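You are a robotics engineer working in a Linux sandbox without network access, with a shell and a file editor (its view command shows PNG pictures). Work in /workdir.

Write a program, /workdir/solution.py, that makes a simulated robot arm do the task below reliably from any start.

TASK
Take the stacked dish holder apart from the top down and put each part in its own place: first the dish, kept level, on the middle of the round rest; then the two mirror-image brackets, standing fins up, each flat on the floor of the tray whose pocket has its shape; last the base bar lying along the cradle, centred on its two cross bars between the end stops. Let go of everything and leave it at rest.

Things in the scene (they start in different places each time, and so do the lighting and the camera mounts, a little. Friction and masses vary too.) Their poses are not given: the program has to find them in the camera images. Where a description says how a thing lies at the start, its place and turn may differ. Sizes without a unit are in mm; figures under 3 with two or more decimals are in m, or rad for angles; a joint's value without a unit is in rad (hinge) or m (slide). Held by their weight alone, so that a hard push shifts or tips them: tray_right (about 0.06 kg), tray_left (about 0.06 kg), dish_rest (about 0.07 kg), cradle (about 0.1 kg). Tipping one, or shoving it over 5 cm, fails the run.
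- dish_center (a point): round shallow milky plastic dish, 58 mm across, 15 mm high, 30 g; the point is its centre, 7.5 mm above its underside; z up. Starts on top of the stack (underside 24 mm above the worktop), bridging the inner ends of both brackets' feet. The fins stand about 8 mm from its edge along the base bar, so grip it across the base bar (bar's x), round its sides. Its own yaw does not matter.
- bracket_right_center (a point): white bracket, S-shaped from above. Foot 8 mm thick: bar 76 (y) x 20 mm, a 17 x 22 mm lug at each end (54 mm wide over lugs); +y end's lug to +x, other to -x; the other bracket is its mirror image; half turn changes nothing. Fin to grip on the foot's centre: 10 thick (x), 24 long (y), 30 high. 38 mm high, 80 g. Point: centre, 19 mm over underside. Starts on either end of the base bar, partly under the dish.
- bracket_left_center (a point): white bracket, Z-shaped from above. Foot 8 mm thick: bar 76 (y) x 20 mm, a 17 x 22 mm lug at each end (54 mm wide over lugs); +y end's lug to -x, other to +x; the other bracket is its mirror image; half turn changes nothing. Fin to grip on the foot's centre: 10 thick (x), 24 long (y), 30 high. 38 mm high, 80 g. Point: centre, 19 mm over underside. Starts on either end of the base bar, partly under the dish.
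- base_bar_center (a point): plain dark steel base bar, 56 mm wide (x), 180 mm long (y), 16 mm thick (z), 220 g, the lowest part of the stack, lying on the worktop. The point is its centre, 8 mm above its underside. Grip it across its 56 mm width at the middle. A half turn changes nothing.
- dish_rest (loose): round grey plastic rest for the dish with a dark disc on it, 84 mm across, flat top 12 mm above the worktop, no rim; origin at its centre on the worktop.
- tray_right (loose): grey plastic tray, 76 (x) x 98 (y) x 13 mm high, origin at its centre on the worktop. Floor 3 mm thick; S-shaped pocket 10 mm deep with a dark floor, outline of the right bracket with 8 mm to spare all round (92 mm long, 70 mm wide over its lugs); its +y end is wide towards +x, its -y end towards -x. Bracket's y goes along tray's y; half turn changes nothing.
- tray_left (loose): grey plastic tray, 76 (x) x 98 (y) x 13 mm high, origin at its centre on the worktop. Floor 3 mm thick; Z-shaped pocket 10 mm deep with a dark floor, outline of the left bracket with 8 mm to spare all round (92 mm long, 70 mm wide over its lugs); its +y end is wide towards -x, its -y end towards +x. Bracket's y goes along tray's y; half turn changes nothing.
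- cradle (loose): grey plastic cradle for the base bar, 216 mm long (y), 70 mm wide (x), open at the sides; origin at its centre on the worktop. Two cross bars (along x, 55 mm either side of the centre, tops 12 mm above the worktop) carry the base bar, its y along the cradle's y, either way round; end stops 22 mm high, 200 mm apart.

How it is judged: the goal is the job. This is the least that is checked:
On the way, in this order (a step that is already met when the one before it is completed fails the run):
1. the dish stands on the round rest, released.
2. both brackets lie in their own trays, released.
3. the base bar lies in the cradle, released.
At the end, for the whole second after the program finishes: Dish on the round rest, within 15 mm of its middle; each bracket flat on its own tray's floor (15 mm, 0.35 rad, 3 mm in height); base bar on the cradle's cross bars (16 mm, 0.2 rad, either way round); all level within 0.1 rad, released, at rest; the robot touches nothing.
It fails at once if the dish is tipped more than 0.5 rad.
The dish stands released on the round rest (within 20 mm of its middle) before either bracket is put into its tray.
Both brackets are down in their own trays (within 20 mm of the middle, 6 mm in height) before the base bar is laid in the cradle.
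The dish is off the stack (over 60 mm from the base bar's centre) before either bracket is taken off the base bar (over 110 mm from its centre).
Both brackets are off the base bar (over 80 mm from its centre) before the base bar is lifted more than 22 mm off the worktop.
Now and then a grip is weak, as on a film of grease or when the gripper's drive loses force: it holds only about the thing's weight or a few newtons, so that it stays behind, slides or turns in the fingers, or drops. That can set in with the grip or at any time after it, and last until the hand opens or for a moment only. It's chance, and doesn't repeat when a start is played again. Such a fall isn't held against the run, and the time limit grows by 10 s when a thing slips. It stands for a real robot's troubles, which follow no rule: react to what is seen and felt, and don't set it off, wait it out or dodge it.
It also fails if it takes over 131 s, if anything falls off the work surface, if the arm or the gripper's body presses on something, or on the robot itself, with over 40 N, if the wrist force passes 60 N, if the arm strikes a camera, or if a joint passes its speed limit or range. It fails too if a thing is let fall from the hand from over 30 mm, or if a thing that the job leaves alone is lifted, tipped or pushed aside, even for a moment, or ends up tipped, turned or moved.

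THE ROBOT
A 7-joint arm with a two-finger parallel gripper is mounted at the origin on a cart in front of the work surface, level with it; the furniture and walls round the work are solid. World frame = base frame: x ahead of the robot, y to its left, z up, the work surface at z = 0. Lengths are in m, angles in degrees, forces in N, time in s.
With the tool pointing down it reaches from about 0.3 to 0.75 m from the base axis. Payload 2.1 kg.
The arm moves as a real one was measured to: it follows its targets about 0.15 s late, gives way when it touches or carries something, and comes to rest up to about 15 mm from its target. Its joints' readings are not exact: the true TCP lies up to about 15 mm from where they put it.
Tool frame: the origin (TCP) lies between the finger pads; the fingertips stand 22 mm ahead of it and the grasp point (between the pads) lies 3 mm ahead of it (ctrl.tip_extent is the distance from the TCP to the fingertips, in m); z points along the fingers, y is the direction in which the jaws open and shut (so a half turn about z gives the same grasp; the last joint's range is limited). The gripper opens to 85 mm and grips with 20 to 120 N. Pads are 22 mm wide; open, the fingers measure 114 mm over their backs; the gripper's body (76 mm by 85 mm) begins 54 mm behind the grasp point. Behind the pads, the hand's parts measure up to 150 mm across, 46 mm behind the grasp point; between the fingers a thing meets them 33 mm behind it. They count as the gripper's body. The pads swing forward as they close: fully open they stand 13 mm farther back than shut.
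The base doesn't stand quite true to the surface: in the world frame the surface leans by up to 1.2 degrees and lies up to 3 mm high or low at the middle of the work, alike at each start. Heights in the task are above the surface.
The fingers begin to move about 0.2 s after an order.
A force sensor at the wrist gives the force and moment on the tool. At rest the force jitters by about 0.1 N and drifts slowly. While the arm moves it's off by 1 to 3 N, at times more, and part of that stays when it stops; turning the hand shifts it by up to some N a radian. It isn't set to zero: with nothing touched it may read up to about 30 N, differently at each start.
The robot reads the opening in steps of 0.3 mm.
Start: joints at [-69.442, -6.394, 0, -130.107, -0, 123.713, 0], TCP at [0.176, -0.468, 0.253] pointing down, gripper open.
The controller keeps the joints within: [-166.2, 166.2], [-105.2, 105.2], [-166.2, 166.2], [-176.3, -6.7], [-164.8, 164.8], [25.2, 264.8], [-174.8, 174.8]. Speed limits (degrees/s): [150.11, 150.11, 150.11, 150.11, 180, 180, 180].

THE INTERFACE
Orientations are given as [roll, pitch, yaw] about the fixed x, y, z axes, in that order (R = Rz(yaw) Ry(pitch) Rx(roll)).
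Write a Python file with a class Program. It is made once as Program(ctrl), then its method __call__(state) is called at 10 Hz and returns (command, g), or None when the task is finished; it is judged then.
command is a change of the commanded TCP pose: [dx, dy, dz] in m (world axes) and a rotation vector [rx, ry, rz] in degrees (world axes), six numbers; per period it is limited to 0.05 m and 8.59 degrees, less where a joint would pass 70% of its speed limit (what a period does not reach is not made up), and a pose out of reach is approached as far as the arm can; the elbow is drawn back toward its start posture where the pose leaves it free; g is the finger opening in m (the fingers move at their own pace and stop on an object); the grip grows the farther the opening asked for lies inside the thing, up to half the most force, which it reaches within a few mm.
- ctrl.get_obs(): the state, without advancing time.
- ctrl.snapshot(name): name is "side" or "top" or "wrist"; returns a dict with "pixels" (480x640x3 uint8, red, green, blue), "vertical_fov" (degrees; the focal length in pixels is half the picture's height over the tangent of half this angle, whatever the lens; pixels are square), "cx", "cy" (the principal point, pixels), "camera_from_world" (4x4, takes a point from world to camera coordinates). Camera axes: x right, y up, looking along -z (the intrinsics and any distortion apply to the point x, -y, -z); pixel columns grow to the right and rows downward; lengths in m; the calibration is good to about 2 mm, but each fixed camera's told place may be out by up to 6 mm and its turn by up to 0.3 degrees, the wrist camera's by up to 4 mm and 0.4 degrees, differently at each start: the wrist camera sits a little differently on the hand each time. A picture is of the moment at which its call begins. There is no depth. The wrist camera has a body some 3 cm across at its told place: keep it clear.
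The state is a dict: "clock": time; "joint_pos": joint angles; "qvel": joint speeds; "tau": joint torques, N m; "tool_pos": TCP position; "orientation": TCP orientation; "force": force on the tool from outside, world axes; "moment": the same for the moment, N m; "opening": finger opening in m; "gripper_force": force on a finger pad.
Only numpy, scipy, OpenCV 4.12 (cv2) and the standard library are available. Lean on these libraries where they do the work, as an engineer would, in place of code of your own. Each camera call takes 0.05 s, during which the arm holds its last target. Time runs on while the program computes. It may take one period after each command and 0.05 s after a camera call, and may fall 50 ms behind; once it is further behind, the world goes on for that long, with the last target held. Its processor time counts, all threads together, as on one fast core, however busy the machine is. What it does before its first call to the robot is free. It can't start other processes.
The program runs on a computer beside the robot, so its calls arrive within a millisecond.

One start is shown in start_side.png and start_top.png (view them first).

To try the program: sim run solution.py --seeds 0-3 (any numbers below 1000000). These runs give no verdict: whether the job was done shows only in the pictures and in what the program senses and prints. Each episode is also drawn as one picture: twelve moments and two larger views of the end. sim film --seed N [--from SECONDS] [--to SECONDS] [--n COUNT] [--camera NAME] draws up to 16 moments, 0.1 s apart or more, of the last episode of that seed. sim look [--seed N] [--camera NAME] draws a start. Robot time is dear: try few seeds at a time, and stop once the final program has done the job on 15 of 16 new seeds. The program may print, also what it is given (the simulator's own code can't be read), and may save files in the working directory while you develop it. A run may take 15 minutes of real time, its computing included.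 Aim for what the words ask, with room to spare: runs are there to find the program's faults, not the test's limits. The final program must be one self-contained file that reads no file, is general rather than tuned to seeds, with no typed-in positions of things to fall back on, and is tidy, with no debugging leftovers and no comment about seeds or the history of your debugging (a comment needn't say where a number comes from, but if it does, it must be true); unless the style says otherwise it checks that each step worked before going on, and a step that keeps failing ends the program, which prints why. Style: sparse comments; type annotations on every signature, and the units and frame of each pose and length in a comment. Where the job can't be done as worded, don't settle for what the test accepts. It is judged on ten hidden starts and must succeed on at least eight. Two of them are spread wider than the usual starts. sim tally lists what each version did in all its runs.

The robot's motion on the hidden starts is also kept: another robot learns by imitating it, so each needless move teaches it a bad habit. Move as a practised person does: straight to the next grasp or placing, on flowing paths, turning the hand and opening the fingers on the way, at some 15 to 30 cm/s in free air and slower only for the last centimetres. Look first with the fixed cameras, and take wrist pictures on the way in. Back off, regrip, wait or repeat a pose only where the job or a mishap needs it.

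View /workdir/start_side.png

View /workdir/start_top.png

```bash
cd /workdir; ls -la; sim --help; sim run --help; sim look --help; sim film --help; nproc; python3 -c "import cv2,scipy,numpy;print(cv2.__version__,scipy.__version__,numpy.__version__)"; pip list 2>/dev/null
```

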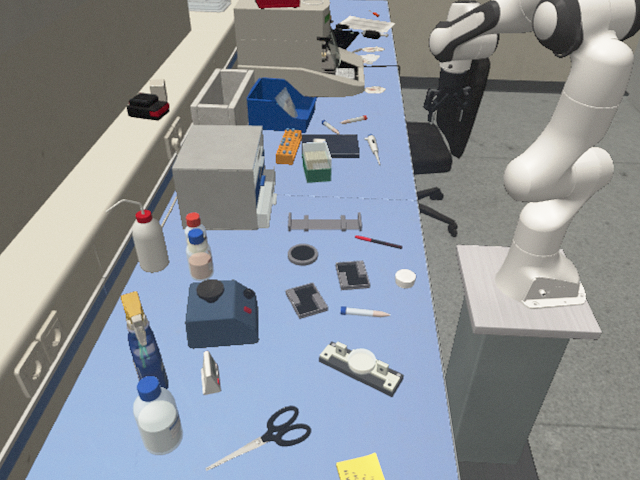

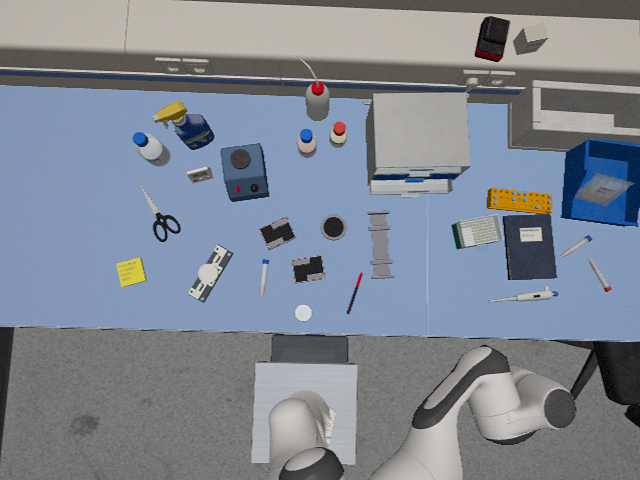

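```text
total 976
drwxr-xr-x  3 agent agent   4096 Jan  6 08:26 .
drwxr-xr-x 23 root  root    4096 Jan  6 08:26 ..
drwxr-xr-x  2 agent agent   4096 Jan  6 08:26 pics
-rw-r--r--  1 agent agent 504362 Jan  1  1970 start_side.png
-rw-r--r--  1 agent agent 476982 Jan  1  1970 start_top.png
usage: sim [-h] {run,look,film,tally} ...

positional arguments:
  {run,look,film,tally}

options:
  -h, --help            show this help message and exit
usage: sim run [-h] [--seeds SEEDS] [--film] program

positional arguments:
  program

options:
  -h, --help     show this help message and exit
  --seeds SEEDS
  --film
usage: sim look [-h] [--seed SEED] [--camera CAMERA]

options:
  -h, --help       show this help message and exit
  --seed SEED
  --camera CAMERA
usage: sim film [-h] [--seed SEED] [--from START] [--to STOP] [--n N]
                [--camera CAMERA]

options:
  -h, --help       show this help message and exit
  --seed SEED
  --from START
  --to STOP
  --n N
  --camera CAMERA
4
4.12.0 1.16.1 2.3.5
```

```bash
cd /workdir; for s in 1 2; do sim look --seed $s; done; sim look --seed 1 --camera wrist; ls -la pics . ; sim tally
```

```text
picture: /workdir/pics/look_1.png
picture: /workdir/pics/look_2.png
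picture: /workdir/pics/look_3.png
.:
total 976
drwxr-xr-x  3 agent agent   4096 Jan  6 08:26 .
drwxr-xr-x 23 root  root    4096 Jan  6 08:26 ..
drwxr-xr-x  2 agent agent   4096 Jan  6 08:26 pics
-rw-r--r--  1 agent agent 504362 Jan  1  1970 start_side.png
-rw-r--r--  1 agent agent 476982 Jan  1  1970 start_top.png

pics:
total 1324
drwxr-xr-x 2 agent agent   4096 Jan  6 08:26 .
drwxr-xr-x 3 agent agent   4096 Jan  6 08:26 ..
-rw-r--r-- 1 agent agent 506851 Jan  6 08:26 look_1.png
-rw-r--r-- 1 agent agent 508543 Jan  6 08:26 look_2.png
-rw-r--r-- 1 agent agent 326444 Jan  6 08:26 look_3.png
no runs yet
```

View /workdir/pics/look_1.png

View /workdir/pics/look_3.png

```bash
cd /workdir; mkdir -p d; cat > grab.py <<'E'
import numpy as np, pickle, time, os
class Program:
    def __init__(s, ctrl):
        s.c=ctrl
    def __call__(s, st):
        d={n:s.c.snapshot(n) for n in ('top','side','wrist')}
        d['st']=st; d['tip']=s.c.tip_extent
        k=len([f for f in os.listdir('/workdir/d') if f.startswith('g')])
        pickle.dump(d,open('/workdir/d/g%d_%d.pkl'%(k,os.getpid()),'wb'))
        np.set_printoptions(precision=4,suppress=True)
        print(k,st, s.c.tip_extent, [a for a in dir(s.c) if a[0]!='_'])
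        for n in ('top','side','wrist'): print(n,{a:b for a,b in d[n].items() if a!='pixels'})
        return None
E
time sim run grab.py --seeds 0-1; ls d
```

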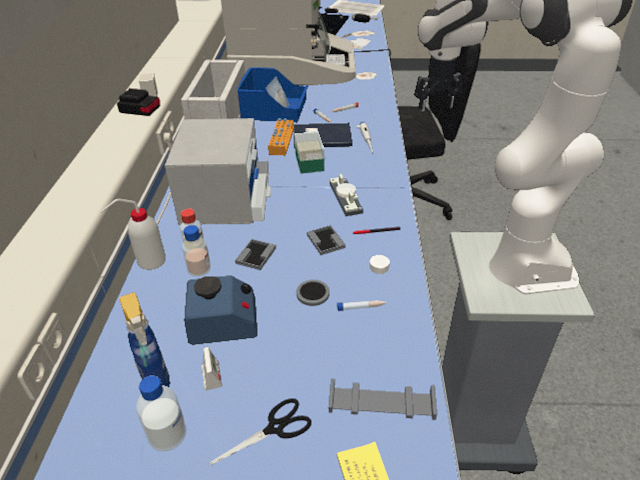

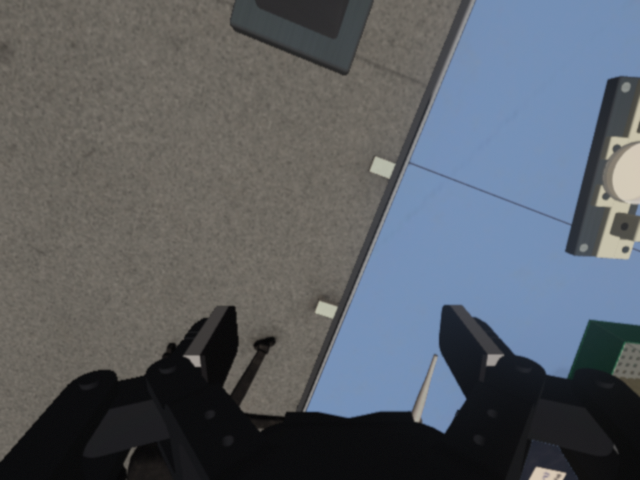

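```text
seed 0: ran (1.45 s)
  peaks (forces smoothed over 0.04 s; joint_speed as a share of its limit): {'wrist_N': 0.05, 'joint_speed': 0.0}
  printed:
    1 {'clock': 0.0, 'joint_pos': array([ -69.4426,   -6.0761,    0.0003, -130.0665,    0.    ,  123.7213,
              0.0003]), 'qvel': array([-0.0578,  0.0208, -0.0337,  0.0283,  0.0324,  0.0582, -0.0323]), 'tau': array([  0.2249, -28.2365,   0.2004,  23.5225,   0.6608,   2.5559,
            -0.0434]), 'tool_pos': array([ 0.1755, -0.468 ,  0.2509]), 'orientation': array([180.    ,   0.2691, -69.4426]), 'force': array([ 2.5691,  4.8361, -8.0939]), 'moment': array([ 0.1509, -0.0065,  0.0421]), 'gripper_force': 0.0, 'opening': 0.085428} 0.022 ['PlanningError', 'get_obs', 'snapshot', 'tip_extent']
    top {'vertical_fov': 58.92774669150409, 'cx': 327.97762924854214, 'cy': 245.54324756559825, 'camera_from_world': array([[ 0.0027, -1.    ,  0.0096, -0.0282],
           [ 0.9933,  0.0038,  0.1153, -0.5305],
           [-0.1153,  0.0092,  0.9933, -1.3077],
           [ 0.    ,  0.    ,  0.    ,  1.    ]])}
    side {'vertical_fov': 48.09144185955373, 'cx': 325.1051217004612, 'cy': 238.85476121562, 'camera_from_world': array([[-0.9991, -0.0431, -0.002 ,  0.5051],
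           [ 0.025 , -0.6148,  0.7883, -0.0894],
           [-0.0352,  0.7875,  0.6153, -1.3976],
           [ 0.    ,  0.    ,  0.    ,  1.    ]])}
    wrist {'vertical_fov': 70.0200476465767, 'cx': 325.27413326680636, 'cy': 243.1034208763563, 'camera_from_world': array([[ 0.9358,  0.3526, -0.0002,  0.0088],
           [-0.3386,  0.8984, -0.2798,  0.5159],
           [-0.0985,  0.2619,  0.9601, -0.2377],
           [ 0.    ,  0.    ,  0.    ,  1.    ]])}
seed 1: ran (1.45 s)
  peaks (forces smoothed over 0.04 s; joint_speed as a share of its limit): {'wrist_N': 0.05, 'joint_speed': 0.0}
  printed:
    0 {'clock': 0.0, 'joint_pos': array([ -69.4424,   -6.0759,    0.    , -130.0667,    0.0001,  123.7218,
             -0.0001]), 'qvel': array([-0.05  ,  0.0408,  0.0691,  0.0749,  0.0392,  0.0173, -0.0169]), 'tau': array([  0.232 , -28.1835,   0.2258,  23.5855,   0.7079,   2.5763,
            -0.0442]), 'tool_pos': array([ 0.1755, -0.468 ,  0.2509]), 'orientation': array([-180.    ,    0.269 ,  -69.4424]), 'force': array([ 0.6921, -4.6829, -2.0891]), 'moment': array([ 0.0127, -0.0096,  0.0088]), 'gripper_force': 0.0, 'opening': 0.085428} 0.022 ['PlanningError', 'get_obs', 'snapshot', 'tip_extent']
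    top {'vertical_fov': 58.92774669150409, 'cx': 327.97762924854214, 'cy': 245.54324756559825, 'camera_from_world': array([[-0.0192, -0.9997,  0.0125, -0.0347],
           [ 0.9957, -0.0179,  0.091 , -0.4983],
           [-0.0908,  0.0142,  0.9958, -1.3157],
           [ 0.    ,  0.    ,  0.    ,  1.    ]])}
    side {'vertical_fov': 48.09144185955373, 'cx': 325.1051217004612, 'cy': 238.85476121562, 'camera_from_world': array([[-0.9996, -0.0276,  0.0018,  0.5031],
           [ 0.0187, -0.6249,  0.7805, -0.0837],
           [-0.0204,  0.7802,  0.6252, -1.4239],
           [ 0.    ,  0.    ,  0.    ,  1.    ]])}
    wrist {'vertical_fov': 70.0200476465767, 'cx': 325.27413326680636, 'cy': 243.1034208763563, 'camera_from_world': array([[ 0.9358,  0.3526, -0.0002,  0.0088],
           [-0.3386,  0.8984, -0.2798,  0.5159],
           [-0.0985,  0.2619,  0.9601, -0.2377],
           [ 0.    ,  0.    ,  0.    ,  1.    ]])}
2 run
g0_921.pkl
g1_920.pkl

real	0m3.806s
user	0m0.021s
sys	0m0.013s
```

```bash
cd /workdir; rm d/*; cat > grab.py <<'E'
import numpy as np, pickle, zlib
class Program:
    def __init__(s, ctrl):
        s.c=ctrl
    def __call__(s, st):
        d={n:s.c.snapshot(n) for n in ('top','side','wrist')}
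        d['st']=st
        k=zlib.crc32(d['top']['camera_from_world'].tobytes())
        pickle.dump(d,open('/workdir/d/k%d.pkl'%k,'wb'))
        print('KEY',k)
        return None
E
sim run grab.py --seeds 0-19 > log.txt; python3 - <<'E'
import re,os
t=open('log.txt').read()
for s,k in re.findall(r'seed (\d+):.*?KEY (\d+)',t,re.S): os.rename(f'd/k{k}.pkl',f'd/s{s}.pkl')
import pickle,cv2,numpy as np
ims=[]
for s in range(20):
    d=pickle.load(open(f'd/s{s}.pkl','rb'))
    ims.append(d['top']['pixels'][130:370,120:520,::-1])
cv2.imwrite('m.png',np.vstack([np.hstack(ims[i:i+4]) for i in range(0,20,4)]))
d=pickle.load(open(f'd/s0.pkl','rb'))
cv2.imwrite('z.png',cv2.resize(d['top']['pixels'][180:330,170:420,::-1],None,fx=6,fy=6,interpolation=cv2.INTER_CUBIC))
E
ls d pics
```

View /workdir/m.png

View /workdir/z.png

```text
d:
s0.pkl
s1.pkl
s10.pkl
s11.pkl
s12.pkl
s13.pkl
s14.pkl
s15.pkl
s16.pkl
s17.pkl
s18.pkl
s19.pkl
s2.pkl
s3.pkl
s4.pkl
s5.pkl
s6.pkl
s7.pkl
s8.pkl
s9.pkl

pics:
look_1.png
look_2.png
look_3.png
```

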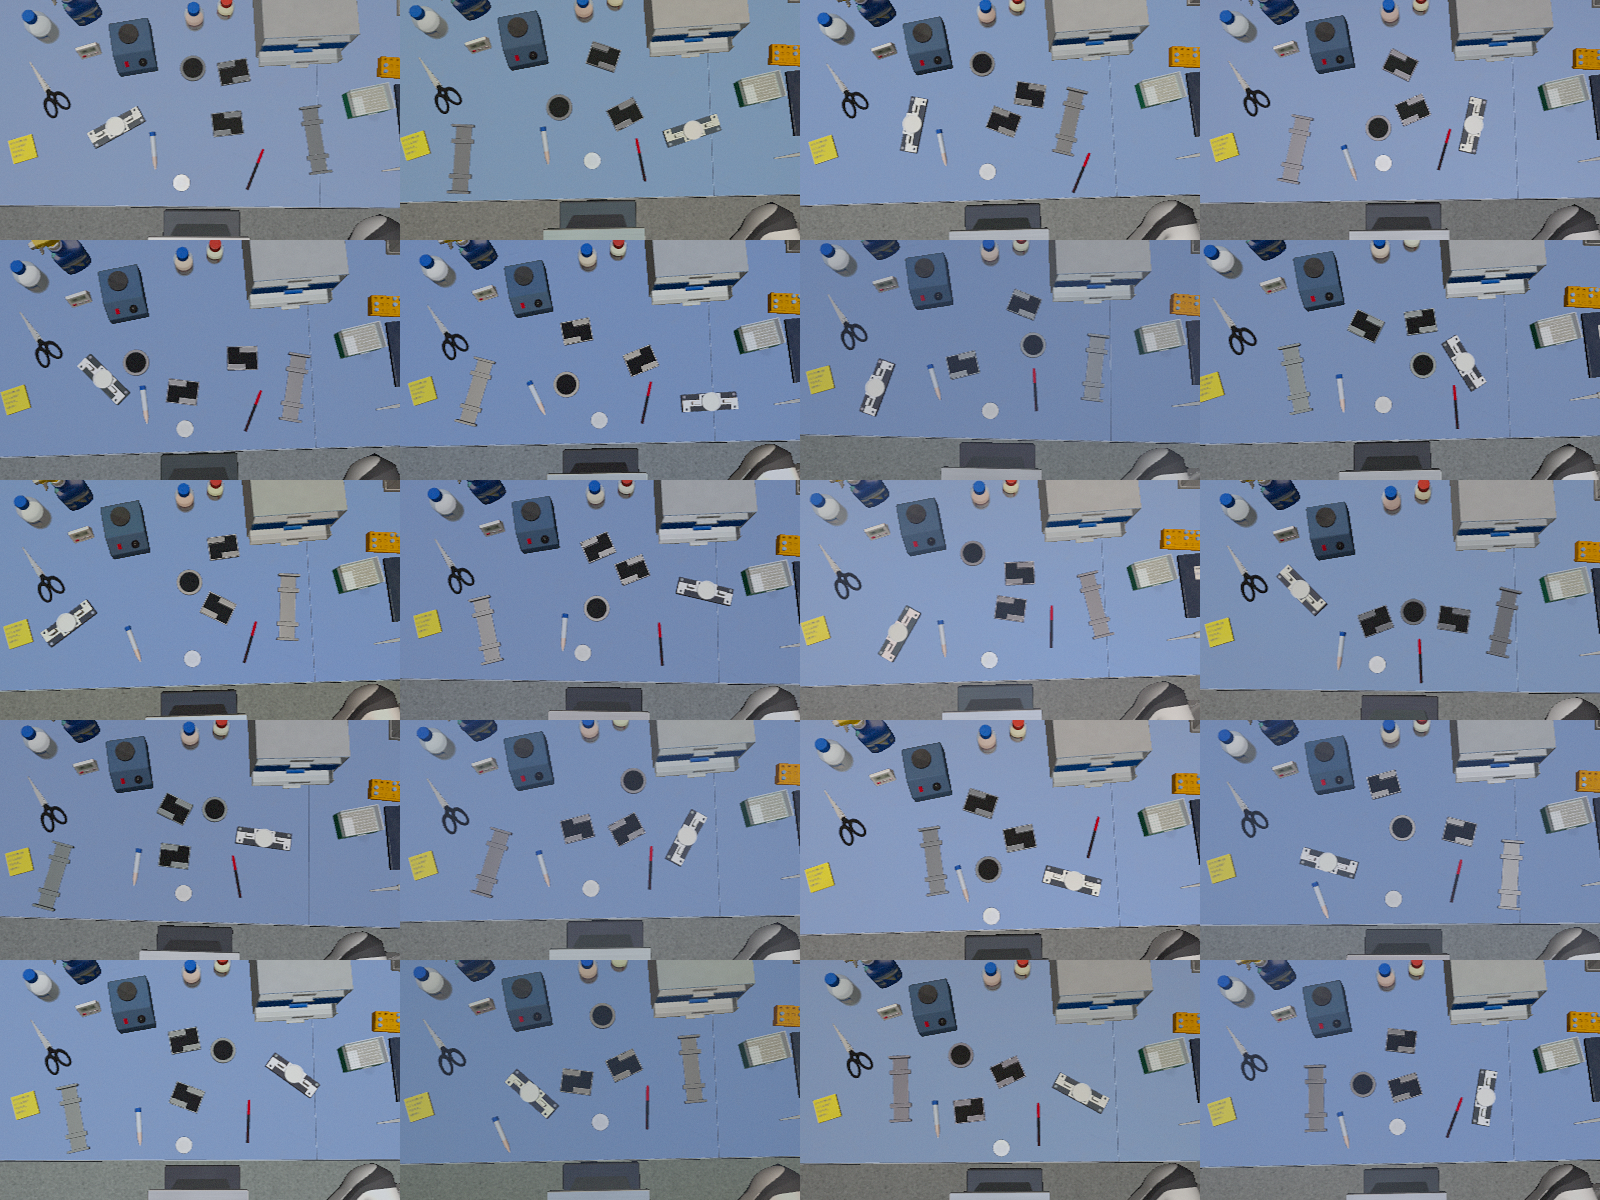

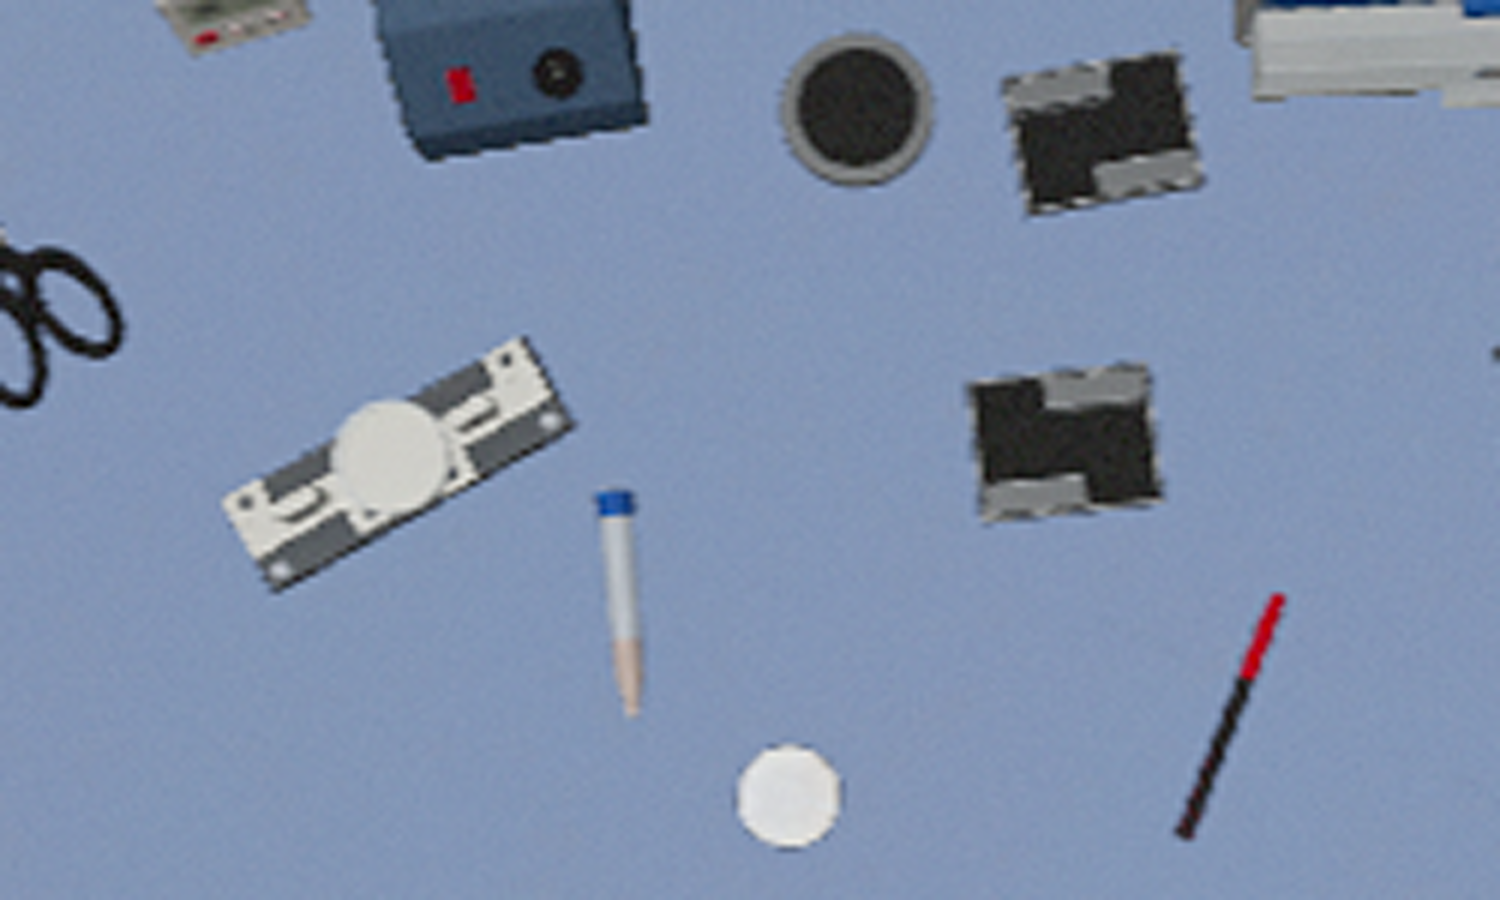

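```bash
cd /workdir; python3 - <<'E'
import pickle,cv2,numpy as np
def proj(s,P):
    T=s['camera_from_world'];c=P@T[:3,:3].T+T[:3,3];f=240/np.tan(np.radians(s['vertical_fov'])/2)
    return np.stack([s['cx']+f*c[...,0]/-c[...,2],s['cy']+f*c[...,1]/c[...,2]],-1)
ims=[]
for s in (0,17,6,15):
    d=pickle.load(open(f'd/s{s}.pkl','rb'))
    x,y=np.meshgrid(np.arange(.85,.2,-.001),np.arange(.55,-.55,-.001),indexing='ij')
    P=np.stack([x,y,0*x+.012],-1)
    uv=proj(d['top'],P).astype('f4')
    ims.append(cv2.remap(d['top']['pixels'][...,::-1],uv[...,0],uv[...,1],cv2.INTER_CUBIC))
cv2.imwrite('m.png',np.vstack([np.hstack(ims[:2]),np.hstack(ims[2:])]))
ims=[pickle.load(open(f'd/s{s}.pkl','rb'))['wrist']['pixels'][270:480,120:560,::-1] for s in range(6)]
cv2.imwrite('z.png',cv2.resize((np.vstack([np.hstack(ims[i:i+2]) for i in (0,2,4)])/255.)**.6*255,None,fx=2,fy=2,interpolation=cv2.INTER_CUBIC).clip(0,255).astype('u1'))
E
```

View /workdir/m.png

View /workdir/z.png

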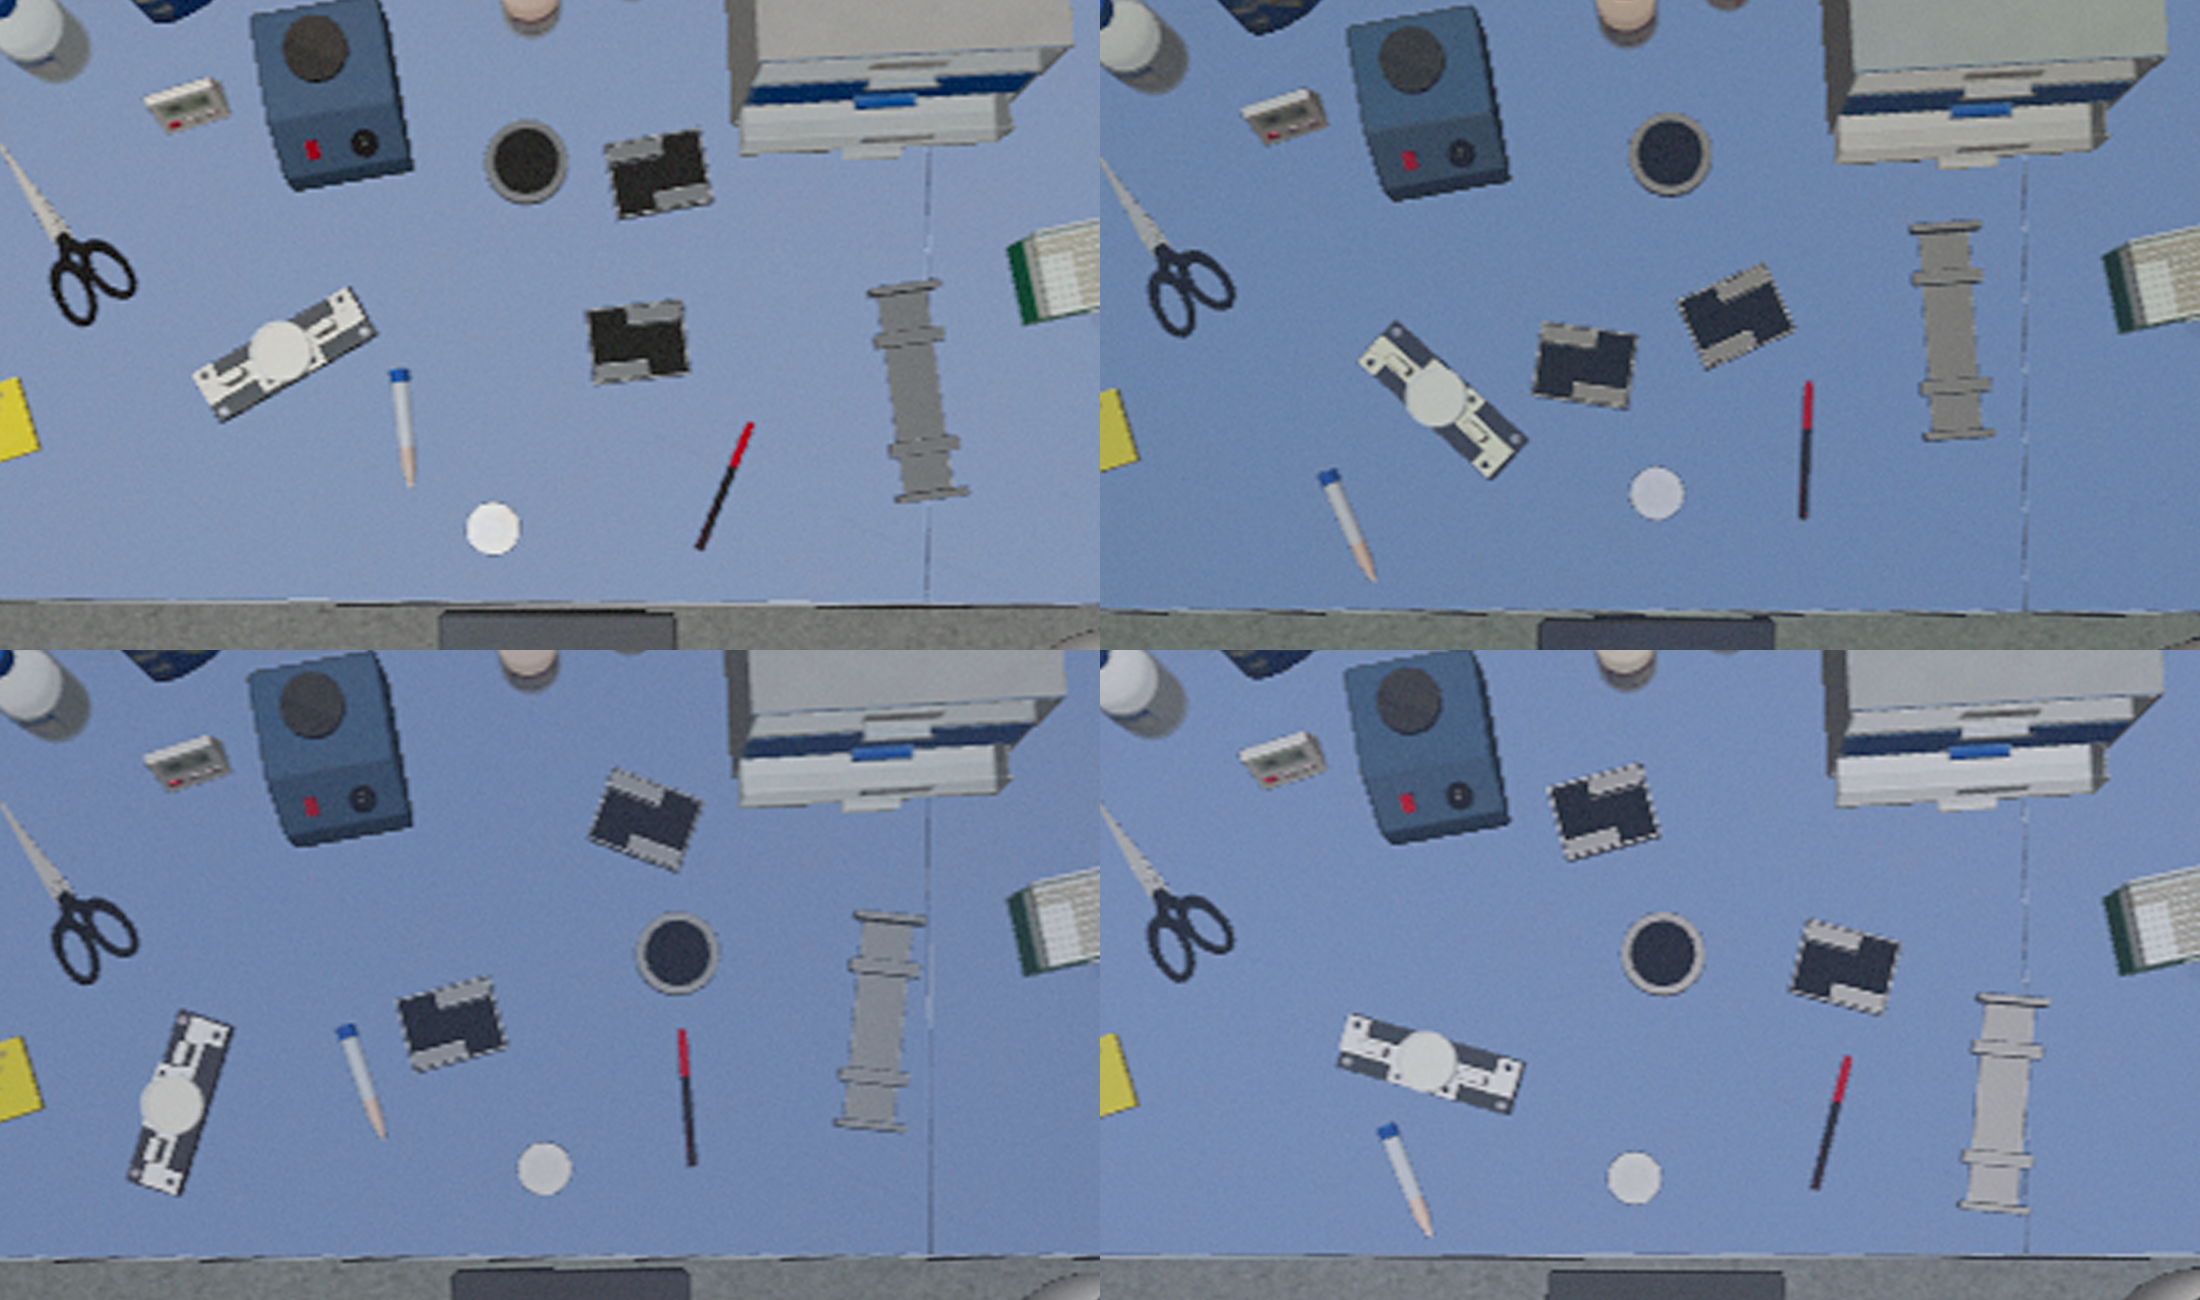

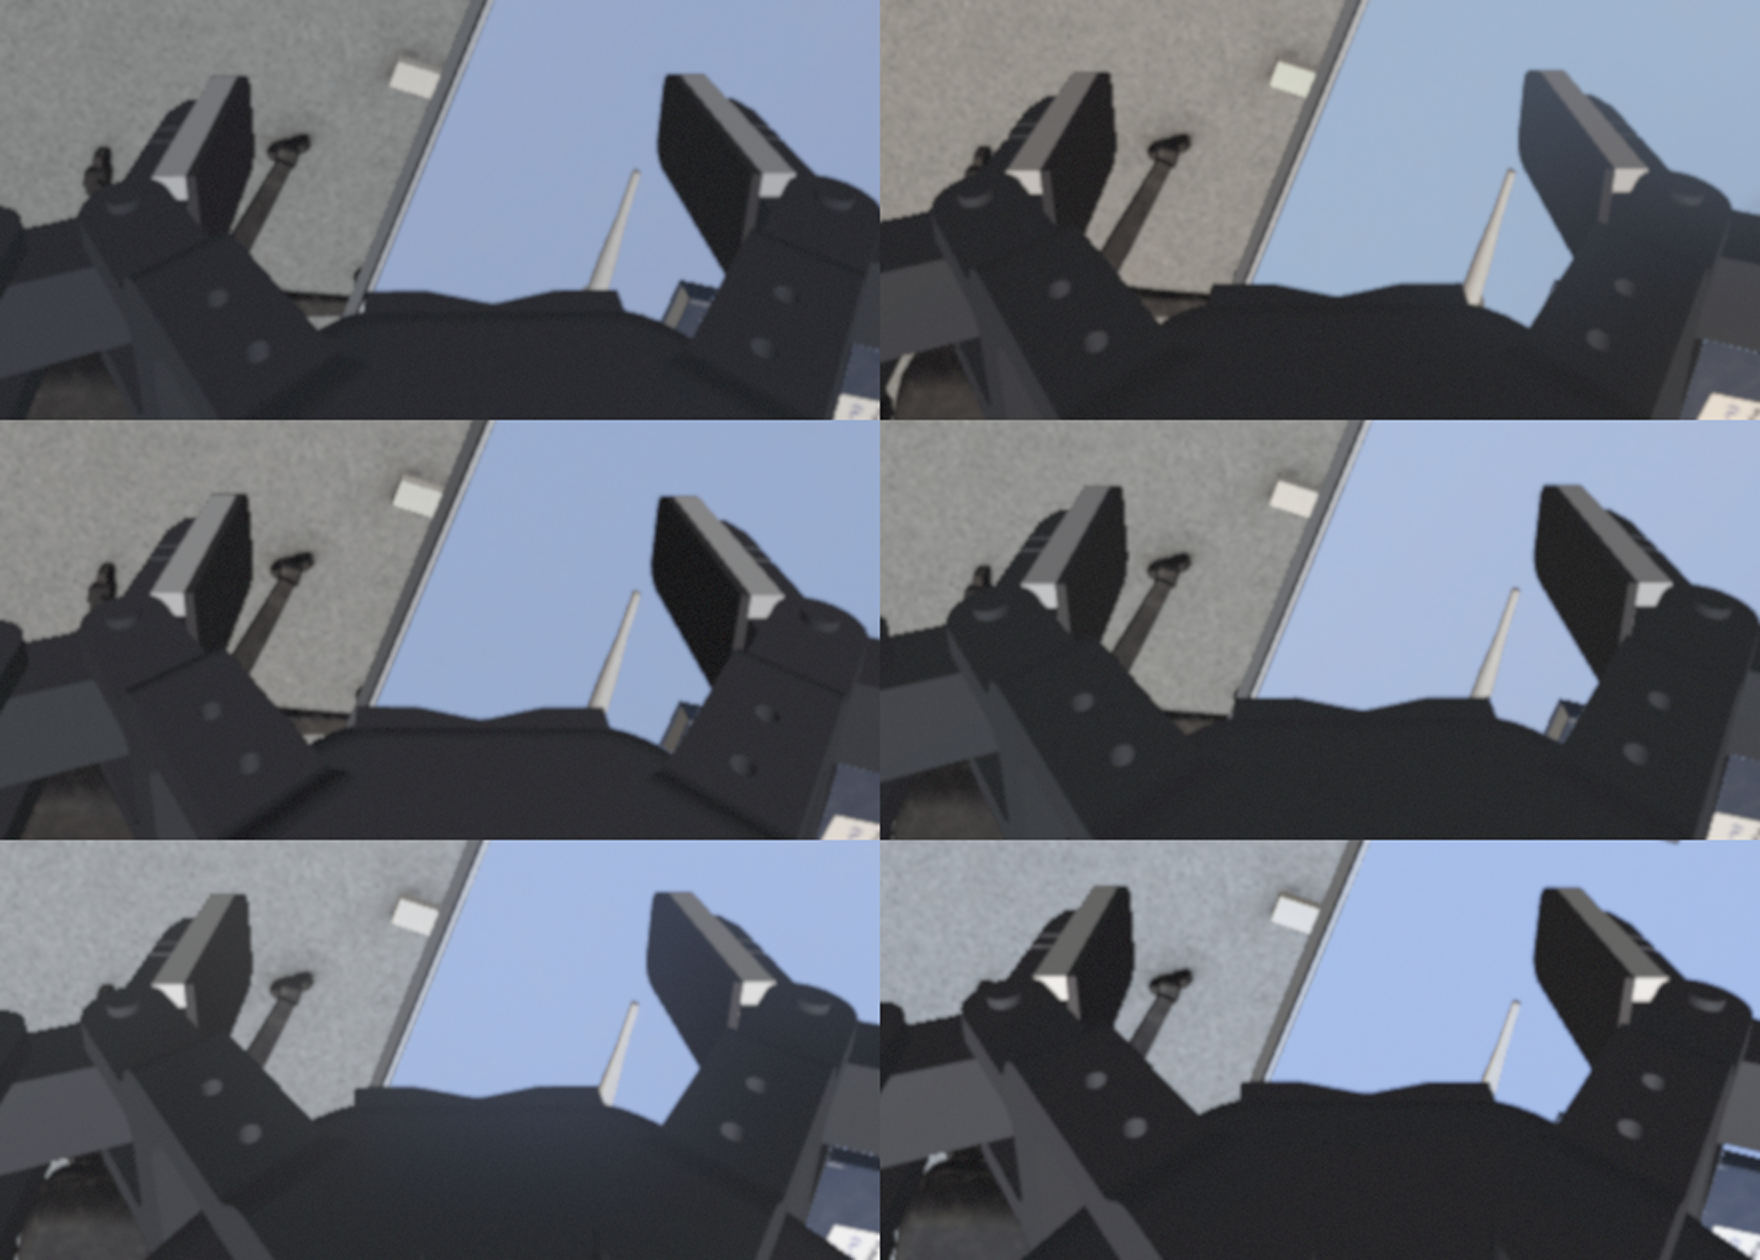

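```bash
cd /workdir; cat > top.py <<'E'
import numpy as np, cv2
def proj(s,P):
    T=s['camera_from_world'];c=P@T[:3,:3].T+T[:3,3];f=240/np.tan(np.radians(s['vertical_fov'])/2)
    return np.stack([s['cx']+f*c[...,0]/-c[...,2],s['cy']+f*c[...,1]/c[...,2]],-1)
def rect(x0,x1,y0,y1): return np.array([[x0,y0],[x1,y0],[x1,y1],[x0,y1]],float)
def disc(r): a=np.linspace(0,2*np.pi,40,endpoint=False); return r*np.c_[np.cos(a),np.sin(a)]
def S(w,l,W,k,h): return np.array([[-w,l],[W,l],[W,k],[w,k],[w,-l],[-W,-l],[-W,-k],[-w,-k]])*[h,1]
# (light, solid)
PAINT={'rest':[(disc(42),0),(disc(33),-1)],
 'tr':[(rect(-38,38,-49,49),0),(S(18,46,35,8,1),-1)],
 'tl':[(rect(-38,38,-49,49),0),(S(18,46,35,8,-1),-1)],
 'cradle':[(rect(-25,25,-104,104),0)]+[(rect(-35,35,y-w,y+w),0) for y,w in((55,6),(-55,6),(104,4),(-104,4))],
 'stack':[(rect(-28,28,-90,90),-.6),(S(10,38,27,16,1)+[0,49],.8),(S(10,38,27,16,-1)-[0,49],.8),(disc(29),.8)]}
CELL=3.
def templ(name,yaw):
    R=np.array([[np.cos(yaw),-np.sin(yaw)],[np.sin(yaw),np.cos(yaw)]])
    ps=[(p@R.T,v) for p,v in PAINT[name]]
    h=np.ceil((np.abs(np.vstack([p for p,_ in ps])).max(0)+12)/CELL).astype(int)
    n=(2*h+1)*4
    im=np.zeros((n[1],n[0],2),'f4')
    for p,v in ps: cv2.fillPoly(im,[np.round((p/CELL*4+(n-1)/2)*16).astype('i4')],(v,1),shift=4)
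    im=cv2.resize(im,tuple(2*h+1),interpolation=cv2.INTER_AREA)
    m=cv2.dilate((im[...,1]>.3).astype('u1'),cv2.getStructuringElement(2,(7,7)))
    im[...,1]=(im[...,1]-.5)*m
    return im,m
def feats(s):
    x,y=np.meshgrid(np.arange(.2,.9,CELL/1e3),np.arange(-.6,.6,CELL/1e3))
    uv=proj(s,np.stack([x,y,0*x+.014],-1)).astype('f4')
    im=cv2.remap(s['pixels'],uv[...,0],uv[...,1],cv2.INTER_LINEAR).astype('f4')
    bg=np.median(im[::4,::4].reshape(-1,3),0)
    L=im.mean(2)/bg.mean()-1
    blue=(im[...,2]-im[...,0])/(bg[2]-bg[0])
    O=np.clip((1-blue)*1.5,0,1)-.5
    return x,y,np.dstack([np.clip(L*1.5,-1,1),O]).astype('f4')
def detect(s):
    x,y,F=feats(s);out={}
    for n in PAINT:
        best=(-1,)
        for yaw in np.radians(np.arange(0,{'rest':1,'stack':360}.get(n,180),6)):
            t,m=templ(n,yaw)
            if n=='cradle': r=cv2.matchTemplate(F[...,1].copy(),t[...,1].copy(),cv2.TM_CCORR)/np.abs(t[...,1]).sum()*2
            else:
                r=cv2.matchTemplate(F,t,cv2.TM_CCORR)/np.sqrt((t**2).sum()*cv2.matchTemplate((F**2).sum(2),m.astype('f4'),cv2.TM_CCORR).clip(1e-3))
            _,v,_,(i,j)=cv2.minMaxLoc(r)
            if v>best[0]: best=(v,x[0,i+t.shape[1]//2],y[j+t.shape[0]//2,0],yaw)
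        out[n]=best
    return out
if __name__=='__main__':
    import pickle,time
    ims=[]
    for k in range(20):
        s=pickle.load(open(f'd/s{k}.pkl','rb'))['top'];t=time.time();o=detect(s)
        print(k,' | '.join(f'{n} {v[0]:.2f} {v[1]:.3f} {v[2]:.3f} {np.degrees(v[3]):.0f}' for n,v in o.items()),round(time.time()-t,2))
E
python3 top.py
```

```text
0 rest 0.97 0.689 0.024 0 | tr 0.97 0.509 -0.087 6 | tl 0.96 0.677 -0.108 12 | cradle 0.89 0.458 -0.366 96 | stack 0.82 0.497 0.267 30 0.96
1 rest 0.97 0.530 0.111 0 | tr 0.97 0.503 -0.096 24 | tl 0.95 0.689 -0.033 162 | cradle 0.86 0.371 0.417 84 | stack 0.86 0.449 -0.312 18 0.96
2 rest 0.97 0.692 0.042 0 | tr 0.96 0.584 -0.111 168 | tl 0.96 0.500 -0.024 156 | cradle 0.87 0.494 -0.237 72 | stack 0.79 0.497 0.270 258 0.97
3 rest 0.98 0.476 0.057 0 | tr 0.98 0.533 -0.054 24 | tl 0.97 0.680 -0.015 156 | cradle 0.95 0.410 0.321 78 | stack 0.86 0.482 -0.249 78 0.9
4 rest 0.99 0.524 0.183 0 | tr 0.98 0.527 -0.153 0 | tl 0.97 0.425 0.039 174 | cradle 0.93 0.431 -0.315 78 | stack 0.83 0.476 0.288 132 0.95
5 rest 0.99 0.434 0.096 0 | tr 0.96 0.608 0.060 12 | tl 0.97 0.506 -0.147 24 | cradle 0.89 0.416 0.384 72 | stack 0.83 0.368 -0.366 180 1.01
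6 rest 0.97 0.548 -0.126 0 | tr 0.97 0.476 0.099 18 | tl 0.97 0.680 -0.096 162 | cradle 0.93 0.479 -0.327 84 | stack 0.78 0.398 0.372 252 0.95
7 rest 0.99 0.476 -0.111 0 | tr 0.97 0.602 0.069 156 | tl 0.97 0.617 -0.105 6 | cradle 0.93 0.440 0.288 102 | stack 0.86 0.482 -0.240 300 0.98
8 rest 0.98 0.572 0.009 0 | tr 0.97 0.485 -0.081 150 | tl 0.97 0.686 -0.105 6 | cradle 0.90 0.485 -0.309 84 | stack 0.75 0.449 0.396 36 1.06
9 rest 0.98 0.482 0.015 0 | tr 0.96 0.611 -0.102 24 | tl 0.96 0.686 0.012 24 | cradle 0.89 0.410 0.366 102 | stack 0.81 0.542 -0.339 168 1.03
10 rest 0.97 0.659 0.054 0 | tr 0.97 0.590 -0.099 0 | tl 0.97 0.473 -0.066 168 | cradle 0.95 0.479 -0.339 102 | stack 0.81 0.404 0.294 240 0.97
11 rest 0.96 0.482 -0.054 0 | tr 0.95 0.461 -0.180 174 | tl 0.95 0.452 0.066 24 | cradle 0.93 0.452 -0.339 78 | stack 0.78 0.551 0.306 318 1.01
12 rest 0.97 0.611 -0.063 0 | tr 0.97 0.608 0.066 156 | tl 0.98 0.452 0.063 174 | cradle 0.91 0.380 0.444 78 | stack 0.88 0.518 -0.225 174 0.99
13 rest 0.98 0.689 -0.114 0 | tr 0.98 0.536 0.069 12 | tl 0.96 0.533 -0.090 30 | cradle 0.92 0.434 0.342 72 | stack 0.90 0.503 -0.279 240 1.0
14 rest 0.97 0.428 0.030 0 | tr 0.97 0.527 -0.069 12 | tl 0.96 0.641 0.054 162 | cradle 0.93 0.461 0.204 96 | stack 0.82 0.389 -0.231 162 1.02
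15 rest 0.97 0.545 -0.012 0 | tr 0.95 0.689 0.045 12 | tl 0.97 0.533 -0.195 168 | cradle 0.92 0.398 -0.351 84 | stack 0.86 0.437 0.222 342 1.01
16 rest 0.99 0.593 -0.087 0 | tr 0.97 0.440 0.030 162 | tl 0.97 0.626 0.039 12 | cradle 0.94 0.374 0.393 102 | stack 0.81 0.512 -0.315 144 0.95
17 rest 0.97 0.695 -0.021 0 | tr 0.97 0.533 -0.084 24 | tl 0.98 0.485 0.066 174 | cradle 0.89 0.518 -0.300 96 | stack 0.87 0.452 0.210 138 1.0
18 rest 0.97 0.593 0.129 0 | tr 0.97 0.536 -0.024 24 | tl 0.97 0.410 0.102 6 | cradle 0.86 0.485 0.324 90 | stack 0.84 0.464 -0.258 330 0.94
19 rest 0.97 0.503 0.108 0 | tr 0.98 0.488 -0.027 18 | tl 0.96 0.644 -0.018 174 | cradle 0.90 0.461 0.261 90 | stack 0.85 0.452 -0.282 258 0.95
```

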